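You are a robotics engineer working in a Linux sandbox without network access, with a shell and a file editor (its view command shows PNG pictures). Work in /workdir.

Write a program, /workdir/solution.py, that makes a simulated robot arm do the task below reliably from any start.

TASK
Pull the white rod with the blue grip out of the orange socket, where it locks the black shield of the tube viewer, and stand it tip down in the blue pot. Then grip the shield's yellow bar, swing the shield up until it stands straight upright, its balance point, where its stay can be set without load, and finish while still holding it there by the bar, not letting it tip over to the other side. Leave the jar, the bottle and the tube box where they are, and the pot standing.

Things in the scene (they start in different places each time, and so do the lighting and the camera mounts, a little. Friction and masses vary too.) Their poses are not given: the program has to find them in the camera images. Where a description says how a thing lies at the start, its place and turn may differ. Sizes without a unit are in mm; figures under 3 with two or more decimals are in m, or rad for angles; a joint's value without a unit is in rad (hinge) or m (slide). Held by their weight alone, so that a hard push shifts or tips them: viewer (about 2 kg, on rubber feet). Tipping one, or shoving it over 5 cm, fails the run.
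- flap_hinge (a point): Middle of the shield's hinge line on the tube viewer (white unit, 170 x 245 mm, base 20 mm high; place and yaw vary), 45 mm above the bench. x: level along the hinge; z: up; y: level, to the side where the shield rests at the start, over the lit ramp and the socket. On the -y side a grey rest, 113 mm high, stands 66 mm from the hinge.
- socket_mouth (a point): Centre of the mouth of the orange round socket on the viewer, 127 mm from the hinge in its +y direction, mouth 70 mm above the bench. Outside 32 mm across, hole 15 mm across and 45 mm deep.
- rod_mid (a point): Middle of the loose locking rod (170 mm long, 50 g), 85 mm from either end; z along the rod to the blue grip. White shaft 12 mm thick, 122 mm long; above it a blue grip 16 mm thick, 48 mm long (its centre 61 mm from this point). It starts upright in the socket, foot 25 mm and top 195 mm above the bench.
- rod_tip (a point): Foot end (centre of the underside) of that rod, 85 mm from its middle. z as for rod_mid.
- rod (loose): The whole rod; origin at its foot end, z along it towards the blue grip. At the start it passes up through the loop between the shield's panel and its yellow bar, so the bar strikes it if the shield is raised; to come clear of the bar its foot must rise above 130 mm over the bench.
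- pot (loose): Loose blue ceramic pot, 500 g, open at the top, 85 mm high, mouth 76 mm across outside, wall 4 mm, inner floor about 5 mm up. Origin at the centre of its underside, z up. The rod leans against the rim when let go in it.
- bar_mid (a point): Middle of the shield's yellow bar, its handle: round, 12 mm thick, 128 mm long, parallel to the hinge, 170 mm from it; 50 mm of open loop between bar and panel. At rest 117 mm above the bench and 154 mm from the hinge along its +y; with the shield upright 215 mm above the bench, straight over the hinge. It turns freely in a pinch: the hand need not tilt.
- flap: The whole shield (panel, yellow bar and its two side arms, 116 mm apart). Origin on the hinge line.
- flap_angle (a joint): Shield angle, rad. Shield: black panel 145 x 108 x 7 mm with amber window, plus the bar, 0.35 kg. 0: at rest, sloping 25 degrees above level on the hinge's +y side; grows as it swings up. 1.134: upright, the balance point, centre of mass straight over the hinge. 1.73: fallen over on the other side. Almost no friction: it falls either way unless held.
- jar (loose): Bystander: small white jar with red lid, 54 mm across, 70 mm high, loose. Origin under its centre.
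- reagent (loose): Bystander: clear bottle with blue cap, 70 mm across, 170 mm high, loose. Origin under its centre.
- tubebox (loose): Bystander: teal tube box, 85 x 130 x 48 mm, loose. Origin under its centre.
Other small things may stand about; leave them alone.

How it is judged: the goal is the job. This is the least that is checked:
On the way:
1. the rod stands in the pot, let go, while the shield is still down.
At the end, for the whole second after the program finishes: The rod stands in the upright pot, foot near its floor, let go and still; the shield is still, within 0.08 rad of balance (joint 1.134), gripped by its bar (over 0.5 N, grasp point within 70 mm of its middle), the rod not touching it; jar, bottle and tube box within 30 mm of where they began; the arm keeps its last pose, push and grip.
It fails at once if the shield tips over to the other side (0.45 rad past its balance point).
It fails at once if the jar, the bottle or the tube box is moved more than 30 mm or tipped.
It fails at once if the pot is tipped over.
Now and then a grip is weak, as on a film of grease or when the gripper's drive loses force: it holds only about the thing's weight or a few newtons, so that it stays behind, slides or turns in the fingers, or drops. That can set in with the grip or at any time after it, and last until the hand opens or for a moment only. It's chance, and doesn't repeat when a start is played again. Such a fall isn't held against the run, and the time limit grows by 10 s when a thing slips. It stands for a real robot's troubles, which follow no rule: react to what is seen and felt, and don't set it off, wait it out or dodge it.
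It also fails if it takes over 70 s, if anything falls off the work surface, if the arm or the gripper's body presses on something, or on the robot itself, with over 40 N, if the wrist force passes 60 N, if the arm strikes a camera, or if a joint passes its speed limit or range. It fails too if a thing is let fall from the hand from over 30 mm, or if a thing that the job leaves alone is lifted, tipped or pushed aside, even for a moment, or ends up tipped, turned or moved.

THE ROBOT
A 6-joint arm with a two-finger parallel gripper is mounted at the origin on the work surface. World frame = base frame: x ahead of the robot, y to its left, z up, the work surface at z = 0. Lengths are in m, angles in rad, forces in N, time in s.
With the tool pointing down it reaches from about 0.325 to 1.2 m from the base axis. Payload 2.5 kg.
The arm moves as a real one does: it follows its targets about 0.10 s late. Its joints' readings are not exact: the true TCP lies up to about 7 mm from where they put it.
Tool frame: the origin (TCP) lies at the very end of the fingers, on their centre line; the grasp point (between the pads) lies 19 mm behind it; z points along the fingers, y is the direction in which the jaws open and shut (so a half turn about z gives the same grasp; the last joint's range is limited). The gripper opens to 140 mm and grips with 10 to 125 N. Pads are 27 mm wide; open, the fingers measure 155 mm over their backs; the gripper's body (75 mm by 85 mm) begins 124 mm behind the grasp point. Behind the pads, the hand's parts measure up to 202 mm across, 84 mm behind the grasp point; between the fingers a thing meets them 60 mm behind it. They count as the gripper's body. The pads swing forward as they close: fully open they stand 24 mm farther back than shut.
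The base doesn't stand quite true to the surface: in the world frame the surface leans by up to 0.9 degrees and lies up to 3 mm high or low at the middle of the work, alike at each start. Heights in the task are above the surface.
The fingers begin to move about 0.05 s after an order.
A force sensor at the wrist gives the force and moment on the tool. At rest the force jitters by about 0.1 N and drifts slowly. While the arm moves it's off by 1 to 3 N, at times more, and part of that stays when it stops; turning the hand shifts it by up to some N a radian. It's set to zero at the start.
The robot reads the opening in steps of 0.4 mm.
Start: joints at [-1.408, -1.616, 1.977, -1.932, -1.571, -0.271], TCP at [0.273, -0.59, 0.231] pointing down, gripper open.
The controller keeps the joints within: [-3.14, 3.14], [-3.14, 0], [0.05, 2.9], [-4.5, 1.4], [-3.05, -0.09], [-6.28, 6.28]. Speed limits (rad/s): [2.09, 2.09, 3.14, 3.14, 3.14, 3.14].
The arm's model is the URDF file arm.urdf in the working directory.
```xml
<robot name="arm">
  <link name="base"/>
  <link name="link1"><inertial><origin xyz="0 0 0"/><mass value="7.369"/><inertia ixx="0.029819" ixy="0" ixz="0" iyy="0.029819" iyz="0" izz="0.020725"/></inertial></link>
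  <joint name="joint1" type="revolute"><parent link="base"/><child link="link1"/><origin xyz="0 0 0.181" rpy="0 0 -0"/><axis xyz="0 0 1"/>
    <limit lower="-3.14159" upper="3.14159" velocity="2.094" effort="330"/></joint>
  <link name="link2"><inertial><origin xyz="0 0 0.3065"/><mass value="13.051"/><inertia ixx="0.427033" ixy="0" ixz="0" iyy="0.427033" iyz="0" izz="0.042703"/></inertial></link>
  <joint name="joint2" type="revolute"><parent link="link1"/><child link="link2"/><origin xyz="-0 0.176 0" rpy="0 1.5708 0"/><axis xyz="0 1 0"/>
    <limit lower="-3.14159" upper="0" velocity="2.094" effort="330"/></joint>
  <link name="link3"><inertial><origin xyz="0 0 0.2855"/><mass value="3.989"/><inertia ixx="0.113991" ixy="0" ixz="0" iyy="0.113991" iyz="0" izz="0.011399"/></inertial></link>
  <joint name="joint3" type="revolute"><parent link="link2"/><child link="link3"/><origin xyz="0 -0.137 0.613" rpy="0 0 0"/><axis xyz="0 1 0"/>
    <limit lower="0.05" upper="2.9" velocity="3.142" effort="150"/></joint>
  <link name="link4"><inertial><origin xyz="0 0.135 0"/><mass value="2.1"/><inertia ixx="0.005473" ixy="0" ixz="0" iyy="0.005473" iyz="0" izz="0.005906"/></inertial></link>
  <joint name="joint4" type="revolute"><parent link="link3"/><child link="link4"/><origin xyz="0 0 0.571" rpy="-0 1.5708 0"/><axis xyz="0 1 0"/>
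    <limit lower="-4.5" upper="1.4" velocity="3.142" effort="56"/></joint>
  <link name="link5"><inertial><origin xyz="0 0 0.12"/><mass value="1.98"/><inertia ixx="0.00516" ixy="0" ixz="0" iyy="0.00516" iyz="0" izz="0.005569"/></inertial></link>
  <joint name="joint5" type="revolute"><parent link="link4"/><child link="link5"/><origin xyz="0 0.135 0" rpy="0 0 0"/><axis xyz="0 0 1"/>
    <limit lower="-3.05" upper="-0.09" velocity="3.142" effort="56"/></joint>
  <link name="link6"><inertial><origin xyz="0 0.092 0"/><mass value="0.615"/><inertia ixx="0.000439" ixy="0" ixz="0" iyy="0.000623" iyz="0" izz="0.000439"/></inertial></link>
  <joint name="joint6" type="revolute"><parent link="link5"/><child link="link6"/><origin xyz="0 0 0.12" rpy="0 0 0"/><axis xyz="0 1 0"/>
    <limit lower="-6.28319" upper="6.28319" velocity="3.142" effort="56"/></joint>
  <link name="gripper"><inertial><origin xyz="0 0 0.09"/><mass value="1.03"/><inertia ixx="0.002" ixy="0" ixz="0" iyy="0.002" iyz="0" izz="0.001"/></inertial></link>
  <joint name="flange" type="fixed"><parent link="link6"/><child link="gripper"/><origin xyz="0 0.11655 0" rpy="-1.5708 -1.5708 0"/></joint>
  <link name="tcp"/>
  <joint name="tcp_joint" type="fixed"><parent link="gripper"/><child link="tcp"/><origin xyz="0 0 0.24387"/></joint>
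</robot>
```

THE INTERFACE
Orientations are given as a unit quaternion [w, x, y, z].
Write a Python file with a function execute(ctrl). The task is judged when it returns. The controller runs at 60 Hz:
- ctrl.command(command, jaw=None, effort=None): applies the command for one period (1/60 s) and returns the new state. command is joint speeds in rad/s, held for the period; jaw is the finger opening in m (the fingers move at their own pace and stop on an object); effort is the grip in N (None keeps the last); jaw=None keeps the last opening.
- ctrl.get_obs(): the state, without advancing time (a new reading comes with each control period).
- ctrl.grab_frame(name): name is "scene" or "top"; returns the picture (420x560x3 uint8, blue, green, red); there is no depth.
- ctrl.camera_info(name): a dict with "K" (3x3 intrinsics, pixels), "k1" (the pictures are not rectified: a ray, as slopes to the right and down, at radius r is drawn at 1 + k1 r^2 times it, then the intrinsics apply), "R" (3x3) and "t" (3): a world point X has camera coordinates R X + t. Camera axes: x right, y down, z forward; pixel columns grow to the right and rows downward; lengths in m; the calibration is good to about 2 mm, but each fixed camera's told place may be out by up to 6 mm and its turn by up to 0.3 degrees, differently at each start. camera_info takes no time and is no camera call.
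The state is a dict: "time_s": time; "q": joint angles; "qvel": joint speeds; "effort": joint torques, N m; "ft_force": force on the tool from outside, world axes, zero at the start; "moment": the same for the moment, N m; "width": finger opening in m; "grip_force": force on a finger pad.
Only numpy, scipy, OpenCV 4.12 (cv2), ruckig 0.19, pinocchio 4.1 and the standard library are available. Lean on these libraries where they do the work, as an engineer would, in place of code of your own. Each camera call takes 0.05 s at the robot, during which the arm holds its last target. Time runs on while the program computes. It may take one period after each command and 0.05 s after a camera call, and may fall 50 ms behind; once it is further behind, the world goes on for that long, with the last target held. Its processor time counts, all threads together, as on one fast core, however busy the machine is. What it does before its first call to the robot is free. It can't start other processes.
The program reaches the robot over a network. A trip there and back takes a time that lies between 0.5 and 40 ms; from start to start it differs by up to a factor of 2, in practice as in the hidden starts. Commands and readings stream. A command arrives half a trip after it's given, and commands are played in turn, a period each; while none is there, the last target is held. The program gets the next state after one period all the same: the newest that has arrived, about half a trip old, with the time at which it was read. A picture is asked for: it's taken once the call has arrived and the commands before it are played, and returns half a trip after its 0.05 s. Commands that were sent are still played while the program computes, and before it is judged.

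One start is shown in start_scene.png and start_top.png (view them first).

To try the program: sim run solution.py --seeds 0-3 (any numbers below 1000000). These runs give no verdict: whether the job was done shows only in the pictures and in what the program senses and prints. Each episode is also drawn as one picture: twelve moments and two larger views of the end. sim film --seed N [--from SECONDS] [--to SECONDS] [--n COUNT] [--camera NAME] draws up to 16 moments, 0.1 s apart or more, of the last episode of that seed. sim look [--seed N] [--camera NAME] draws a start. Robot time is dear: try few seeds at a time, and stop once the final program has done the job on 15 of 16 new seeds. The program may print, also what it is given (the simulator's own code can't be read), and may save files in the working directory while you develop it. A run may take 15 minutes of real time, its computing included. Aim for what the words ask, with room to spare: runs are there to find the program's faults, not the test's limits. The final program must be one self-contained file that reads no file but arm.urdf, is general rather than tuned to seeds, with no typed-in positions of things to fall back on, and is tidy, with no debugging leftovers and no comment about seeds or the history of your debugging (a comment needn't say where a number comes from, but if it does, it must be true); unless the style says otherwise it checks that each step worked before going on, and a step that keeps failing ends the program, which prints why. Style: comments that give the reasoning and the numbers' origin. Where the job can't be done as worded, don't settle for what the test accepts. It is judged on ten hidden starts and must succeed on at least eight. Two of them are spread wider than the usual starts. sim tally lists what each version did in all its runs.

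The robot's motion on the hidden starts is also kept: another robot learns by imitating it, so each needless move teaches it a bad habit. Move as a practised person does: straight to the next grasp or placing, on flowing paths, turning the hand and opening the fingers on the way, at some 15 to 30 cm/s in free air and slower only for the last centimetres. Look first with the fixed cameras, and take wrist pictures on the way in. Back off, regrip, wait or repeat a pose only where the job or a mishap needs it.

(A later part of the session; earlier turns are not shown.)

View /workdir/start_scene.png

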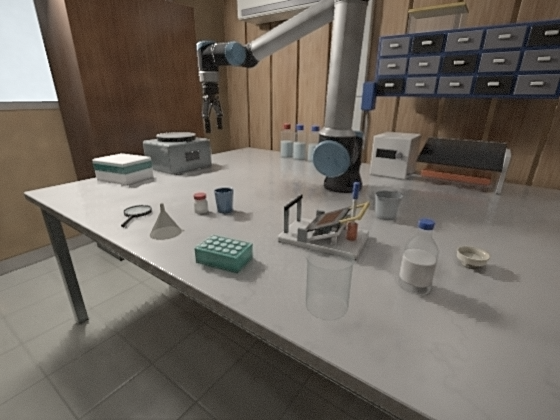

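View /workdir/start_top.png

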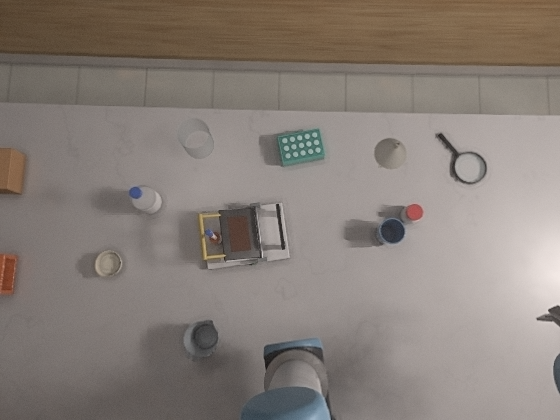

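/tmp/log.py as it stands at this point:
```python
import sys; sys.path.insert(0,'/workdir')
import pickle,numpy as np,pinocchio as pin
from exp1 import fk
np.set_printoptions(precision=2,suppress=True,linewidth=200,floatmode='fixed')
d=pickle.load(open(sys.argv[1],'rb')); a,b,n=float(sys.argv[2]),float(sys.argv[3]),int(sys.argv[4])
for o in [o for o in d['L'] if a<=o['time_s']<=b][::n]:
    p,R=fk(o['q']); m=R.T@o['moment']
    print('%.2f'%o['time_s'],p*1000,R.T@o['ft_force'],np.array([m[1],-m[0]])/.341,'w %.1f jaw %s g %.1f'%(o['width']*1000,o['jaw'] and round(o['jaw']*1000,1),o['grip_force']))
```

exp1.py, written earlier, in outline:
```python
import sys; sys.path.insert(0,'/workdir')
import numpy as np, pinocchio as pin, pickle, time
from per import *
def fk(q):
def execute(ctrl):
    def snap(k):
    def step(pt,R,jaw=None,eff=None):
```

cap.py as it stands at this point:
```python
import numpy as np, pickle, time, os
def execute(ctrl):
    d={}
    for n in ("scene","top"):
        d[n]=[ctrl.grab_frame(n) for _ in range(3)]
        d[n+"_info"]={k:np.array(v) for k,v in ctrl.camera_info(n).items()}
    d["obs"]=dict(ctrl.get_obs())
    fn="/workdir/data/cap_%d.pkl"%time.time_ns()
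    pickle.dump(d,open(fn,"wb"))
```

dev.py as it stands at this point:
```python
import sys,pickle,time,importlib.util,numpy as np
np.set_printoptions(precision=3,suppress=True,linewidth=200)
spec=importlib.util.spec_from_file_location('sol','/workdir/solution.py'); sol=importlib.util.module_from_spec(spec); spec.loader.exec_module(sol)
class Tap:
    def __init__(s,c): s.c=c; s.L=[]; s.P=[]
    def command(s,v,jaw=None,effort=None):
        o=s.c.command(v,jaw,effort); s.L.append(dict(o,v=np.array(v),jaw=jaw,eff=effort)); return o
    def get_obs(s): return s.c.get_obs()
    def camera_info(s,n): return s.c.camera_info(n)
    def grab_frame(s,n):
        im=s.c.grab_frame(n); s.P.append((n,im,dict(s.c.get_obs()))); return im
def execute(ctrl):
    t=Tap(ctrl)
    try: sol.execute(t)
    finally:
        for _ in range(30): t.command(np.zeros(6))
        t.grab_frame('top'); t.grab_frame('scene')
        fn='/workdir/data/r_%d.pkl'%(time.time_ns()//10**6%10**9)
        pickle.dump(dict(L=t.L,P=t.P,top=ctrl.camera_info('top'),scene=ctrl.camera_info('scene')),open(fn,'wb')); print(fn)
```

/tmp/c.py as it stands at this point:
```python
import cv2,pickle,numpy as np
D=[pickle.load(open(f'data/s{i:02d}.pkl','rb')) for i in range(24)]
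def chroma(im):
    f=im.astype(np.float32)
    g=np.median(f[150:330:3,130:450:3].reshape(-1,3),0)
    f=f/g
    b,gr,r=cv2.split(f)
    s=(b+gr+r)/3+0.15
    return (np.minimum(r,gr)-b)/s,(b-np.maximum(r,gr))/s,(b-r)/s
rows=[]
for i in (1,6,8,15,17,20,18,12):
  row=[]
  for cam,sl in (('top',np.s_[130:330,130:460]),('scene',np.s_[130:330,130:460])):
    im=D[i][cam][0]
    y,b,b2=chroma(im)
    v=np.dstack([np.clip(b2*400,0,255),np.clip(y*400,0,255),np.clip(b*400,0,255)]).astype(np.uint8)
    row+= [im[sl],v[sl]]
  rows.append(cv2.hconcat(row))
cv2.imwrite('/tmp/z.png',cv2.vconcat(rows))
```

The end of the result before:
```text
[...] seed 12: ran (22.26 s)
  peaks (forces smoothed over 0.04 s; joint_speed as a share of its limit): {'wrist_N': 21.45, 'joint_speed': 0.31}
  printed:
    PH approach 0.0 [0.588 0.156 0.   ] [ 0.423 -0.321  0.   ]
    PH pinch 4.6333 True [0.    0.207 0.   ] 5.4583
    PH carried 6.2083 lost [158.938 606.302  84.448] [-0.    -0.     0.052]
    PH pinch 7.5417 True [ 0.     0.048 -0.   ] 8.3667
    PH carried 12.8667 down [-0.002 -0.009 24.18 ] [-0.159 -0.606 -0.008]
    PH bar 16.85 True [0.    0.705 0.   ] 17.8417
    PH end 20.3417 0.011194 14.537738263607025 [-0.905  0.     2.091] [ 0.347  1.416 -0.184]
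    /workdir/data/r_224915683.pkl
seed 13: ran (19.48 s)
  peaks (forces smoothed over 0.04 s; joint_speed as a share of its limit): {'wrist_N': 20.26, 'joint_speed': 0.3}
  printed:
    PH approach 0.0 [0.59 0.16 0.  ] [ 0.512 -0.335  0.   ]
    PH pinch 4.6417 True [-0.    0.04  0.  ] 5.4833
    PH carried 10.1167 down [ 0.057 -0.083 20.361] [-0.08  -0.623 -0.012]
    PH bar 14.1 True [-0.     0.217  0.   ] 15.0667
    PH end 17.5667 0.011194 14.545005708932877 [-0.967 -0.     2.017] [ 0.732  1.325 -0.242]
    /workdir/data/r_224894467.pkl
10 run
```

```bash
cd /workdir; python3 /tmp/log.py data/r_224915683.pkl 5.2 6.4 4;  python3 /tmp/log.py data/r_224873765.pkl 12 16 7
cat > /tmp/cap.py <<'E'
import sys; sys.path.insert(0,'/workdir')
import re,pickle,numpy as np,cv2,solution as S,pinocchio as pin
from exp1 import M,Dt,fk
from scipy.optimize import least_squares
np.set_printoptions(precision=1,suppress=True,linewidth=200,floatmode='fixed')
txt=open('run1.txt').read()
runs=[(f,float(re.search(r'PH bar \S+ True \[\s*\S+\s+(\S+)',b).group(1))) for b in txt.split('seed ')[1:] for f in re.findall(r'/workdir/data/\S+',b)]
runs+=[('data/r_224763980.pkl',1.39),('data/r_224766804.pkl',6.73),('data/r_224768619.pkl',-5.57)]
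ims=[];out=[]
for f,e in runs:
    d=pickle.load(open(f,'rb')); tops=[p for p in d['P'] if p[0]=='top']
    res=[]
    for n,im,o in (tops[1],tops[-2],tops[-1]):
        V=S.View(im,d['top']); p,R=fk(o['q']); T=Dt.oMf[M.getFrameId('link5')]
        c=T*np.array([0,0,-.055]); uv=V.project(c)
        f_=im.astype(np.float32); br=(f_[...,0]-f_[...,2]); 
        ch=S.smooth(V.blue*(V.grey+.15),0.8)
        th=.5*np.median(V.sample(ch,c+np.random.randn(50,3)*[.01,.01,0]))
        bl=min(S.blobs(ch>th,800),key=lambda b:np.linalg.norm(b.mean(0)-uv))
        w=V.at_height(bl,c[2]); cc=w.mean(0); rad=np.sqrt(2*((w-cc)**2).sum(1).mean())
        res.append(np.r_[(cc-c)[:2],rad]*1000)
        if len(res)==1: u,v=uv.astype(int); ims.append(cv2.vconcat([im[v-45:v+45,u-45:u+45],cv2.cvtColor(np.clip(ch/th*100,0,255).astype(np.uint8),8)[v-45:v+45,u-45:u+45]]))
    pred=-R[:2,1]@res[0][:2]
    print(f[-13:],res[0],res[1],res[2],'felt %.1f pred %.1f'%(e,pred),R[:2,1]); out.append((e,pred,*res[0]))
out=np.array(out); print(out.mean(0),out.std(0),(out[:,0]-out[:,1]).std())
cv2.imwrite('/tmp/z.png',cv2.resize(cv2.hconcat(ims),None,fx=1.5,fy=1.5))
E
python3 /tmp/cap.py
```

View /tmp/z.png

```text
5.21 [582.02 285.09 148.00] [-0.04  0.13  0.05] [ 0.07 -0.10] w 25.5 jaw 22.2 g 0.0
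5.28 [582.02 285.09 148.00] [-0.05  0.21  0.17] [ 0.04 -0.11] w 22.0 jaw 18.8 g 0.0
5.34 [582.02 285.08 148.00] [-0.11  0.00 -0.08] [ 0.07 -0.09] w 18.5 jaw 15.5 g 0.0
5.41 [582.05 284.98 148.02] [-0.15  3.83 -1.97] [0.02 5.00] w 15.8 jaw 11.3 g 13.3
5.47 [582.16 284.69 148.07] [-0.48  4.01 -1.53] [-0.09  5.33] w 15.4 jaw 0.0 g 19.4
5.54 [582.14 284.62 148.07] [-0.14  3.94 -1.17] [-0.03  5.08] w 15.4 jaw 0.0 g 19.4
5.61 [581.96 284.50 148.26] [0.04 4.73 2.53] [0.14 5.85] w 15.4 jaw 0.0 g 19.1
5.67 [581.79 284.61 149.89] [-0.23  1.38  2.08] [0.05 1.22] w 16.2 jaw 0.0 g 2.6
5.74 [581.77 284.77 154.00] [-0.21  0.48  1.51] [0.02 0.60] w 16.6 jaw 0.0 g 1.3
5.81 [581.87 284.84 159.92] [-0.10 -0.02 -0.09] [0.04 0.24] w 16.6 jaw 0.0 g 0.6
5.88 [581.98 284.89 166.51] [ 0.53  0.58 -0.34] [0.08 0.15] w 16.2 jaw 0.0 g 0.7
5.94 [582.02 284.91 173.19] [0.32 0.17 0.26] [0.06 0.19] w 16.2 jaw 0.0 g 1.2
6.01 [582.04 284.91 179.87] [-0.02  0.56  0.57] [0.04 0.08] w 15.8 jaw 0.0 g 1.3
6.08 [582.05 284.92 186.56] [-0.28  0.45 -0.07] [ 0.03 -0.02] w 15.8 jaw 0.0 g 1.3
6.14 [582.04 284.93 193.25] [-0.72  0.74 -0.54] [ 0.04 -0.08] w 15.8 jaw 0.0 g 1.3
6.21 [581.97 284.91 200.45] [-0.46 -0.63  0.17] [ 0.03 -0.10] w 6.6 jaw 0.0 g 0.0
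6.28 [582.01 284.92 208.83] [-0.97 -0.18 -1.96] [-0.02 -0.09] w 1.2 jaw 48.0 g 0.0
6.34 [582.48 285.03 213.76] [ 0.22  0.09 -1.27] [ 0.09 -0.11] w 16.2 jaw 48.0 g 0.0
12.00 [562.90 132.23  92.84] [ 0.16 -0.21 -0.22] [-0.00 -0.10] w 47.9 jaw 48.0 g 0.0
12.24 [563.06 132.22  92.84] [ 0.14 -0.13 -0.11] [-0.01 -0.10] w 45.2 jaw 42.2 g 0.0
12.36 [563.05 132.21  92.84] [ 0.17 -0.14 -0.24] [-0.01 -0.09] w 39.4 jaw 36.3 g 0.0
12.47 [563.05 132.21  92.84] [ 0.12 -0.19 -0.27] [-0.01 -0.11] w 33.6 jaw 30.5 g 0.0
12.59 [563.13 132.28  92.88] [-0.50 -8.70 -2.11] [-0.68 -8.45] w 27.8 jaw 25.1 g 4.1
12.71 [564.01 133.10  93.16] [ 0.33 -2.26  0.70] [ 0.08 -2.35] w 24.7 jaw 24.5 g 1.2
12.82 [565.21 134.70  92.87] [ 0.11 -0.50 -0.12] [-0.02 -0.22] w 23.9 jaw 21.4 g 0.0
12.94 [565.87 135.45  92.85] [-0.20 -3.52 -0.42] [-0.07 -3.96] w 18.9 jaw 15.6 g 2.0
13.06 [566.78 136.32  93.16] [-0.26 -3.10 -0.08] [-0.25 -3.14] w 15.4 jaw 14.9 g 1.6
13.18 [567.92 137.81  92.87] [ 0.11 -0.28 -0.26] [-0.02 -0.21] w 14.7 jaw 12.3 g 0.0
13.29 [568.33 138.23  92.80] [-1.24  8.36 -5.92] [-1.32  8.07] w 11.2 jaw 4.0 g 14.9
13.41 [568.28 138.10  92.82] [-0.32  5.81 -4.16] [-0.55  5.66] w 11.2 jaw 0.0 g 14.7
13.53 [567.78 137.71  93.92] [2.65 0.45 2.47] [ 2.40 -0.04] w 11.2 jaw 0.0 g 14.6
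13.64 [565.57 135.25 100.70] [ 0.75 -1.23  2.86] [ 0.58 -1.93] w 11.2 jaw 0.0 g 14.6
13.76 [561.95 131.17 110.74] [-2.11 -1.71  1.44] [-1.72 -2.33] w 11.2 jaw 0.0 g 14.6
13.88 [557.69 126.41 120.87] [-2.42 -3.70  0.99] [-3.13 -3.12] w 11.2 jaw 0.0 g 14.6
13.99 [552.97 121.14 130.60] [-3.39 -3.55 -0.13] [-3.89 -3.50] w 11.2 jaw 0.0 g 14.6
14.11 [547.82 115.40 139.85] [-4.85 -3.32  0.20] [-4.24 -3.83] w 11.2 jaw 0.0 g 14.5
14.22 [542.26 109.21 148.58] [-4.32 -3.82  0.30] [-4.43 -3.79] w 11.2 jaw 0.0 g 14.5
14.34 [536.35 102.60 156.71] [-4.86 -3.19  0.20] [-4.43 -3.61] w 11.2 jaw 0.0 g 14.5
14.46 [530.11  95.61 164.20] [-4.35 -3.62 -0.63] [-4.41 -3.63] w 11.2 jaw 0.0 g 14.5
14.57 [523.58  88.27 171.04] [-3.55 -2.05 -1.60] [-4.19 -3.08] w 11.2 jaw 0.0 g 14.6
14.69 [516.77  80.61 177.18] [-4.68 -2.90 -1.06] [-3.91 -3.09] w 11.2 jaw 0.0 g 14.5
14.81 [509.74  72.67 182.61] [-4.23 -3.40 -0.54] [-3.66 -2.99] w 11.2 jaw 0.0 g 14.5
14.93 [502.51  64.50 187.27] [-2.93 -3.04 -1.28] [-3.42 -2.80] w 11.2 jaw 0.0 g 14.5
15.04 [495.12  56.12 191.19] [-2.97 -1.94 -0.66] [-3.15 -2.60] w 11.2 jaw 0.0 g 14.5
15.16 [487.61  47.58 194.32] [-2.74 -1.83 -0.97] [-2.88 -2.44] w 11.2 jaw 0.0 g 14.5
15.28 [480.01  38.92 196.67] [-2.73 -1.24 -1.22] [-2.62 -2.25] w 11.2 jaw 0.0 g 14.5
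15.39 [472.52  30.38 198.21] [-2.93 -0.85 -1.01] [-2.35 -1.49] w 11.2 jaw 0.0 g 14.6
15.51 [467.46  24.66 198.83] [-1.05 -0.04  0.51] [-1.18 -1.34] w 11.2 jaw 0.0 g 14.5
15.62 [466.29  23.30 198.96] [ 0.17 -1.29  0.42] [-0.07 -1.53] w 11.2 jaw 0.0 g 14.5
15.74 [466.19  23.19 198.96] [ 0.34 -1.19  0.49] [ 0.04 -1.65] w 11.2 jaw 0.0 g 14.5
15.86 [466.18  23.20 198.95] [ 0.37 -1.21  0.20] [ 0.05 -1.60] w 11.2 jaw None g 14.5
15.97 [466.18  23.20 198.95] [ 0.35 -1.23  0.39] [ 0.03 -1.59] w 11.2 jaw None g 14.5
224850485.pkl [169.1  40.4  58.4] [171.0  44.9  52.1] [109.3  -8.4 106.3] felt -4.1 pred 44.9 [-0.0 -1.0]
224845793.pkl [18.9  3.1 38.1] [179.2 -14.1  50.9] [ 96.6 -42.1 108.0] felt -3.2 pred 9.3 [-0.3 -0.9]
224847689.pkl [117.8 -14.3 108.0] [177.6  -8.2  49.2] [16.4 -2.0 39.6] felt -4.3 pred 11.5 [-0.2 -1.0]
224848811.pkl [16.6  2.1 39.5] [17.1  2.4 39.5] [173.2 -43.1  48.7] felt -5.1 pred 11.7 [-0.6 -0.8]
224870117.pkl [176.3  -8.7  50.3] [175.6   1.6  50.5] [15.9 -2.4 39.8] felt -3.7 pred 10.8 [-0.1 -1.0]
224869143.pkl [-50.9  50.1  40.6] [-48.8  41.4  42.4] [ 26.3 -88.1 182.0] felt -0.1 pred 59.3 [ 0.2 -1.0]
224871100.pkl [174.2 -30.6  50.3] [16.9  1.9 40.9] [18.7 -4.4 39.8] felt -0.5 pred -28.3 [-0.0 -1.0]
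224873765.pkl [172.2 -21.7  47.8] [172.4 -14.3  46.6] [161.7 -61.0  49.0] felt -8.1 pred 96.4 [-0.7 -0.8]
224915683.pkl [109.5  20.3 109.4] [176.0  46.7  49.9] [17.8  8.3 39.7] felt 0.7 pred 13.6 [ 0.1 -1.0]
224894467.pkl [105.9 -28.8 133.8] [107.9 -21.4 138.6] [ 13.7 -83.1 203.6] felt 0.2 pred -26.9 [-0.0 -1.0]
224763980.pkl [-185.1   96.0   43.5] [ -33.4 -101.4  247.4] [-17.2 -63.1 228.5] felt 1.4 pred -31.8 [-0.6 -0.8]
224766804.pkl [173.9   4.6  46.8] [173.1  14.7  48.9] [168.9 -42.7  47.3] felt 6.7 pred -29.8 [ 0.2 -1.0]
224768619.pkl [17.5  3.6 40.2] [179.4  18.0  51.0] [18.4 -0.9 39.6] felt -5.6 pred 5.2 [-0.1 -1.0]
[-2.0 11.2 78.2  8.9 62.1] [  3.7  36.5 105.8  34.3  31.1] 38.93652483165654
```

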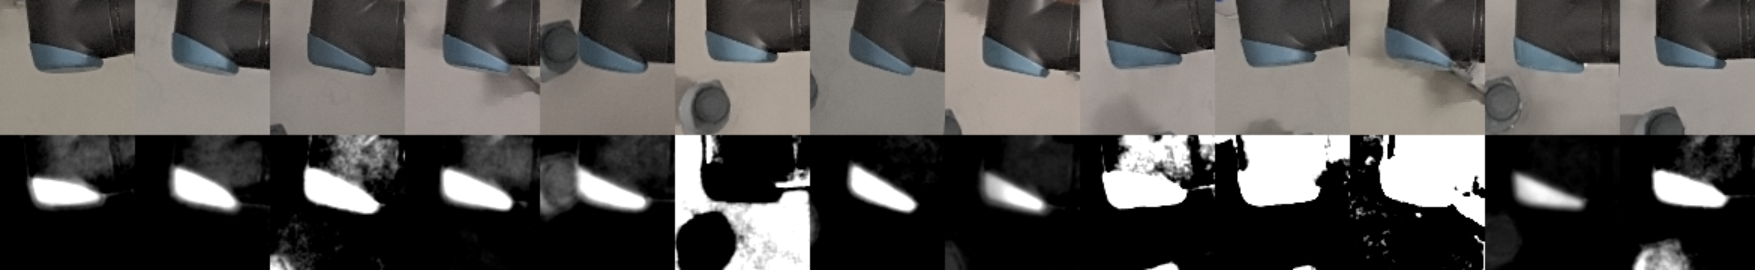

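```bash
cd /workdir; sed -i 's/c=T\*np.array(\[0,0,-.055\])/c=p-R[:,2]*float(sys.argv[1])/' /tmp/cap.py; python3 /tmp/cap.py 0.42;python3 /tmp/cap.py 0.41 | tail -1; python3 /tmp/cap.py 0.43 | tail -1
```

View /tmp/z.png

```text
224850485.pkl [-11.0 -10.1  42.7] [-13.6  -7.8  45.5] [-11.7  -5.9  42.3] felt -4.1 pred -10.4 [-0.0 -1.0]
224845793.pkl [-10.7  -1.8  42.6] [-10.6  -2.4  42.4] [-9.9  2.4 42.3] felt -3.2 pred -5.2 [-0.3 -0.9]
224847689.pkl [-6.7 -3.9 42.8] [-7.2 -4.3 42.6] [-5.3  0.1 42.7] felt -4.3 pred -5.2 [-0.2 -1.0]
224848811.pkl [-9.7 -5.3 43.1] [-10.1  -5.9  43.1] [-7.7 -2.1 42.7] felt -5.1 pred -10.1 [-0.6 -0.8]
224870117.pkl [-1.7 -6.0 43.6] [-2.2 -6.4 43.4] [-1.2 -1.5 43.3] felt -3.7 pred -6.2 [-0.1 -1.0]
224869143.pkl [ 0.7 -2.4 43.1] [ 1.0 -2.8 43.1] [-0.2  1.4 42.7] felt -0.1 pred -2.5 [ 0.2 -1.0]
224871100.pkl [-4.2 -3.3 42.9] [-4.5 -4.2 42.9] [-3.5  0.8 42.4] felt -0.5 pred -3.4 [-0.0 -1.0]
224873765.pkl [-12.2  -3.1  42.8] [-13.0  -3.6  42.6] [-9.6  0.1 42.7] felt -8.1 pred -10.3 [-0.7 -0.8]
224915683.pkl [-6.4 -3.9 43.3] [-6.3 -4.4 43.3] [-7.5 -0.2 43.2] felt 0.7 pred -3.5 [ 0.1 -1.0]
224894467.pkl [-3.0 -4.0 43.4] [-2.9 -4.5 43.3] [-3.4 -0.6 43.0] felt 0.2 pred -4.1 [-0.0 -1.0]
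224763980.pkl [-3.5 -2.6 42.8] [-3.9 -3.1 42.9] [-1.8  1.2 42.6] felt 1.4 pred -4.2 [-0.6 -0.8]
224766804.pkl [-9.5  5.5 42.9] [-9.6  5.7 42.8] [-9.6  9.7 42.8] felt 6.7 pred 7.3 [ 0.2 -1.0]
224768619.pkl [-4.8 -7.9 43.2] [-4.8 -8.6 43.3] [-4.2 -4.2 42.9] felt -5.6 pred -8.3 [-0.1 -1.0]
[-2.0 -5.1 -6.4 -3.7 43.0] [3.7 4.5 3.9 3.5 0.3] 1.82650544043306
[-2.0 -3.9 -4.5 -3.0 43.5] [3.7 4.2 3.6 3.3 0.3] 1.3293121276913158
[-2.0 -6.3 -8.2 -4.5 42.6] [3.7 4.8 4.2 3.8 0.3] 2.4403744780968277
```

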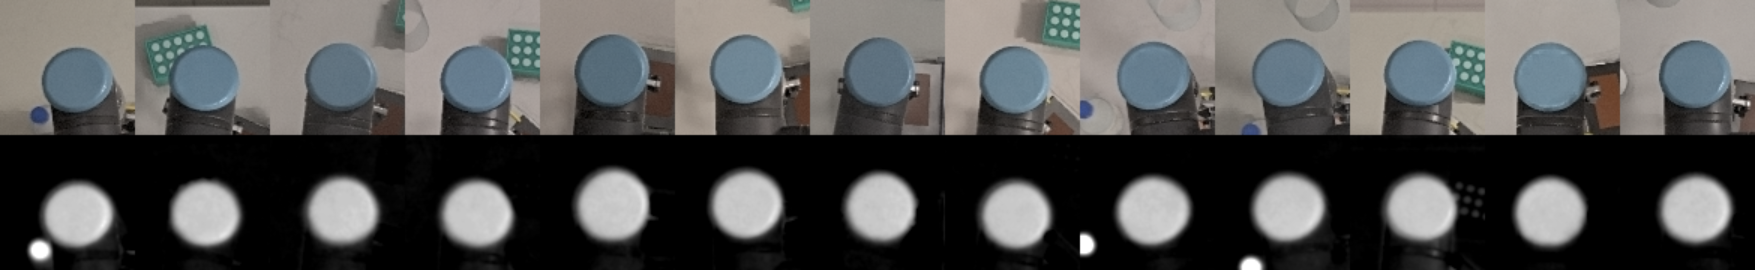

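```bash
cd /workdir; python3 /tmp/cap.py 0.398;python3 /tmp/cap.py 0.39 | tail -1; python3 /tmp/cap.py 0.403 | tail -1
python3 - <<'E'
import pickle,numpy as np,solution as S
for i in range(24):
    d=pickle.load(open(f'data/s{i:02d}.pkl','rb')); T=S.View(d['top'][0],d['top_info']); v=S.find_viewer(T)
    for b in S.blobs(S.smooth(T.deep_blue)>.15,50):
        p=T.at_height(b.mean(0),.165); print(i,len(b),(v.inverse()*p).round(3),end=' | ')
    print()
E
```

```text
224850485.pkl [-5.4 -5.5 43.7] [-8.4 -2.8 46.5] [-5.9 -4.0 43.4] felt -4.1 pred -5.7 [-0.0 -1.0]
224845793.pkl [-4.5 -2.1 43.7] [-4.7 -2.2 43.4] [-4.5 -0.9 43.4] felt -3.2 pred -3.5 [-0.3 -0.9]
224847689.pkl [-2.8 -3.2 43.9] [-3.4 -3.1 43.6] [-1.8 -2.2 43.7] felt -4.3 pred -3.7 [-0.2 -1.0]
224848811.pkl [-4.2 -3.8 44.1] [-4.6 -4.2 44.0] [-3.8 -3.1 43.8] felt -5.1 pred -5.6 [-0.6 -0.8]
224870117.pkl [-0.6 -5.1 44.6] [-1.1 -4.9 44.4] [-0.4 -3.5 44.4] felt -3.7 pred -5.1 [-0.1 -1.0]
224869143.pkl [ 4.2 -0.4 44.1] [ 4.0 -0.3 44.1] [ 3.9  0.6 43.8] felt -0.1 pred -1.3 [ 0.2 -1.0]
224871100.pkl [-2.0 -3.4 44.0] [-2.4 -3.7 43.9] [-1.3 -2.3 43.5] felt -0.5 pred -3.4 [-0.0 -1.0]
224873765.pkl [-8.4 -2.7 43.7] [-9.1 -2.8 43.6] [-7.6 -1.7 43.8] felt -8.1 pred -7.6 [-0.7 -0.8]
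224915683.pkl [-1.9  0.2 44.4] [-2.1  0.1 44.2] [-2.7  1.0 44.3] felt 0.7 pred 0.4 [ 0.1 -1.0]
224894467.pkl [ 1.5  0.3 44.4] [ 1.3  0.2 44.3] [ 1.1  0.8 44.0] felt 0.2 pred 0.4 [-0.0 -1.0]
224763980.pkl [ 3.0 -2.1 43.9] [ 2.6 -2.0 43.9] [ 3.3 -0.7 43.8] felt 1.4 pred 0.1 [-0.6 -0.8]
224766804.pkl [-6.4  7.0 44.0] [-6.9  7.6 43.8] [-5.8  8.1 43.9] felt 6.7 pred 8.2 [ 0.2 -1.0]
224768619.pkl [-1.0 -5.6 44.2] [-1.2 -5.9 44.3] [-0.6 -4.7 43.9] felt -5.6 pred -5.7 [-0.1 -1.0]
[-2.0 -2.5 -2.2 -2.0 44.0] [3.7 4.0 3.5 3.2 0.3] 1.092544648867787
[-2.0 -1.6 -0.7 -1.4 44.4] [3.7 3.9 3.6 3.3 0.3] 1.2642510186737108
[-2.0 -3.1 -3.1 -2.4 43.8] [3.7 4.0 3.5 3.2 0.3] 1.126088822275669
0 118 [-0.247  0.355  0.165] | 
1 94 [0.099 0.404 0.165] | 
2 107 [0.184 0.298 0.165] | 
3 93 [0.05  0.359 0.165] | 
4 129 [-0.134  0.436  0.165] | 
5 109 [0.022 0.267 0.165] | 
6 90 [-0.044  0.423  0.165] | 
7 111 [-0.147  0.334  0.165] | 
8 97 [0.144 0.421 0.165] | 
9 108 [0.168 0.337 0.165] | 
10 103 [0.122 0.497 0.165] | 
11 105 [-0.187  0.399  0.165] | 
12 104 [0.028 0.32  0.165] | 
13 104 [-0.032  0.268  0.165] | 
14 104 [0.113 0.309 0.165] | 
15 112 [-0.027  0.293  0.165] | 
16 115 [0.042 0.358 0.165] | 
17 88 [0.12  0.287 0.165] | 
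18 119 [0.1   0.259 0.165] | 
19 95 [-0.186  0.354  0.165] | 
20 109 [0.1   0.339 0.165] | 
21 81 [-0.165  0.465  0.165] | 
22 106 [0.109 0.467 0.165] | 
23 94 [0.109 0.367 0.165] |
```

```bash
cd /workdir; cat > drop.py <<'E'
import sys; sys.path.insert(0,'/workdir')
from dev import *
class Drop(Tap):
    t0=None
    def command(s,v,jaw=None,effort=None):
        o=s.c.get_obs()
        if s.t0 is None and o['grip_force']>10: s.t0=o['time_s']
        if s.t0 and s.delay<o['time_s']-s.t0<s.delay+.3: jaw=.0175
        return Tap.command(s,v,jaw,effort)
def execute(ctrl):
    t=Drop(ctrl); t.delay=0.85+1.9*(abs(ctrl.camera_info('top')['t'][0])*1e5%1); q0=ctrl.get_obs()['q'].copy()
    sol.execute(t)
    q=ctrl.get_obs()['q'].copy(); n=120
    for i in range(n): t.command((q0-q)*(1-np.cos(2*np.pi*(i+.5)/n))*60/n,.14)
    for _ in range(15): t.command(np.zeros(6))
    t.grab_frame('top'); t.grab_frame('scene')
    fn='/workdir/data/d_%d.pkl'%(time.time_ns()//10**6%10**9)
    pickle.dump(dict(L=t.L,P=t.P,top=ctrl.camera_info('top'),scene=ctrl.camera_info('scene')),open(fn,'wb')); print(fn,t.delay)
E
sim run drop.py --seeds 14-23 | grep -E "seed.*(ran|stop)|carried|pkl"
python3 - <<'E'
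import pickle,glob,cv2,numpy as np
r=[]
for f in sorted(glob.glob('data/d_*')):
    P=pickle.load(open(f,'rb'))['P']
    df=lambda a,b:np.clip(128+3*(a.astype(int)-b),0,255).astype(np.uint8)
    r.append(cv2.hconcat([P[-2][1][130:340,190:470],df(P[-2][1],P[0][1])[130:340,190:470],P[-1][1][110:320,130:410]]))
cv2.imwrite('/tmp/z.png',cv2.hconcat([cv2.vconcat(r[:5]),cv2.vconcat(r[5:])]))
E
```

View /tmp/z.png

```text
seed 14: ran (11.92 s)
    PH carried 7.25 lost [ 27.272 144.738 211.022] [-0.042 -0.225  0.179]
    /workdir/data/d_225076945.pkl 1.6426065023503724
seed 15: ran (12.92 s)
    PH carried 8.25 lost [ 13.469  51.623 193.374] [-0.118 -0.468  0.161]
    /workdir/data/d_225077656.pkl 2.5422208153311656
seed 16: ran (22.22 s)
    PH carried 5.9833 lost [ 30.76  352.089  84.459] [-0.     0.     0.052]
    PH carried 11.9333 down [-0.013  0.01  16.402] [-0.031 -0.352 -0.016]
    /workdir/data/d_225112614.pkl 1.0494268479525999
seed 17: ran (11.41 s)
    PH carried 6.7417 lost [ 79.838 438.724 212.258] [-0.013 -0.073  0.18 ]
    /workdir/data/d_225076234.pkl 1.0778785528780646
seed 18: ran (11.81 s)
    PH carried 7.1333 lost [-36.673 488.828 217.843] [ 0.01  -0.134  0.186]
    /workdir/data/d_225091111.pkl 1.2929792502633972
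seed 19: ran (11.58 s)
    PH carried 6.9167 lost [ 21.521 136.445 210.765] [-0.034 -0.217  0.179]
    /workdir/data/d_225092247.pkl 1.591361901399341
seed 20: ran (11.49 s)
    PH carried 6.825 lost [-27.009 369.972 216.928] [ 0.01  -0.134  0.185]
    /workdir/data/d_225091547.pkl 1.2930985550752667
seed 21: ran (11.83 s)
    PH carried 7.1583 lost [  5.538 122.362 208.902] [-0.011 -0.265  0.177]
    /workdir/data/d_225105702.pkl 1.760949700182391
seed 22: ran (10.87 s)
    PH carried 6.2 lost [ 93.779 271.886 215.885] [-0.041 -0.119  0.184]
    /workdir/data/d_225105728.pkl 1.279730334413034
seed 23: ran (12.11 s)
    PH carried 7.4417 lost [  1.758  85.351 202.98 ] [-0.006 -0.34   0.171]
    /workdir/data/d_225107928.pkl 2.0282700517213925
```

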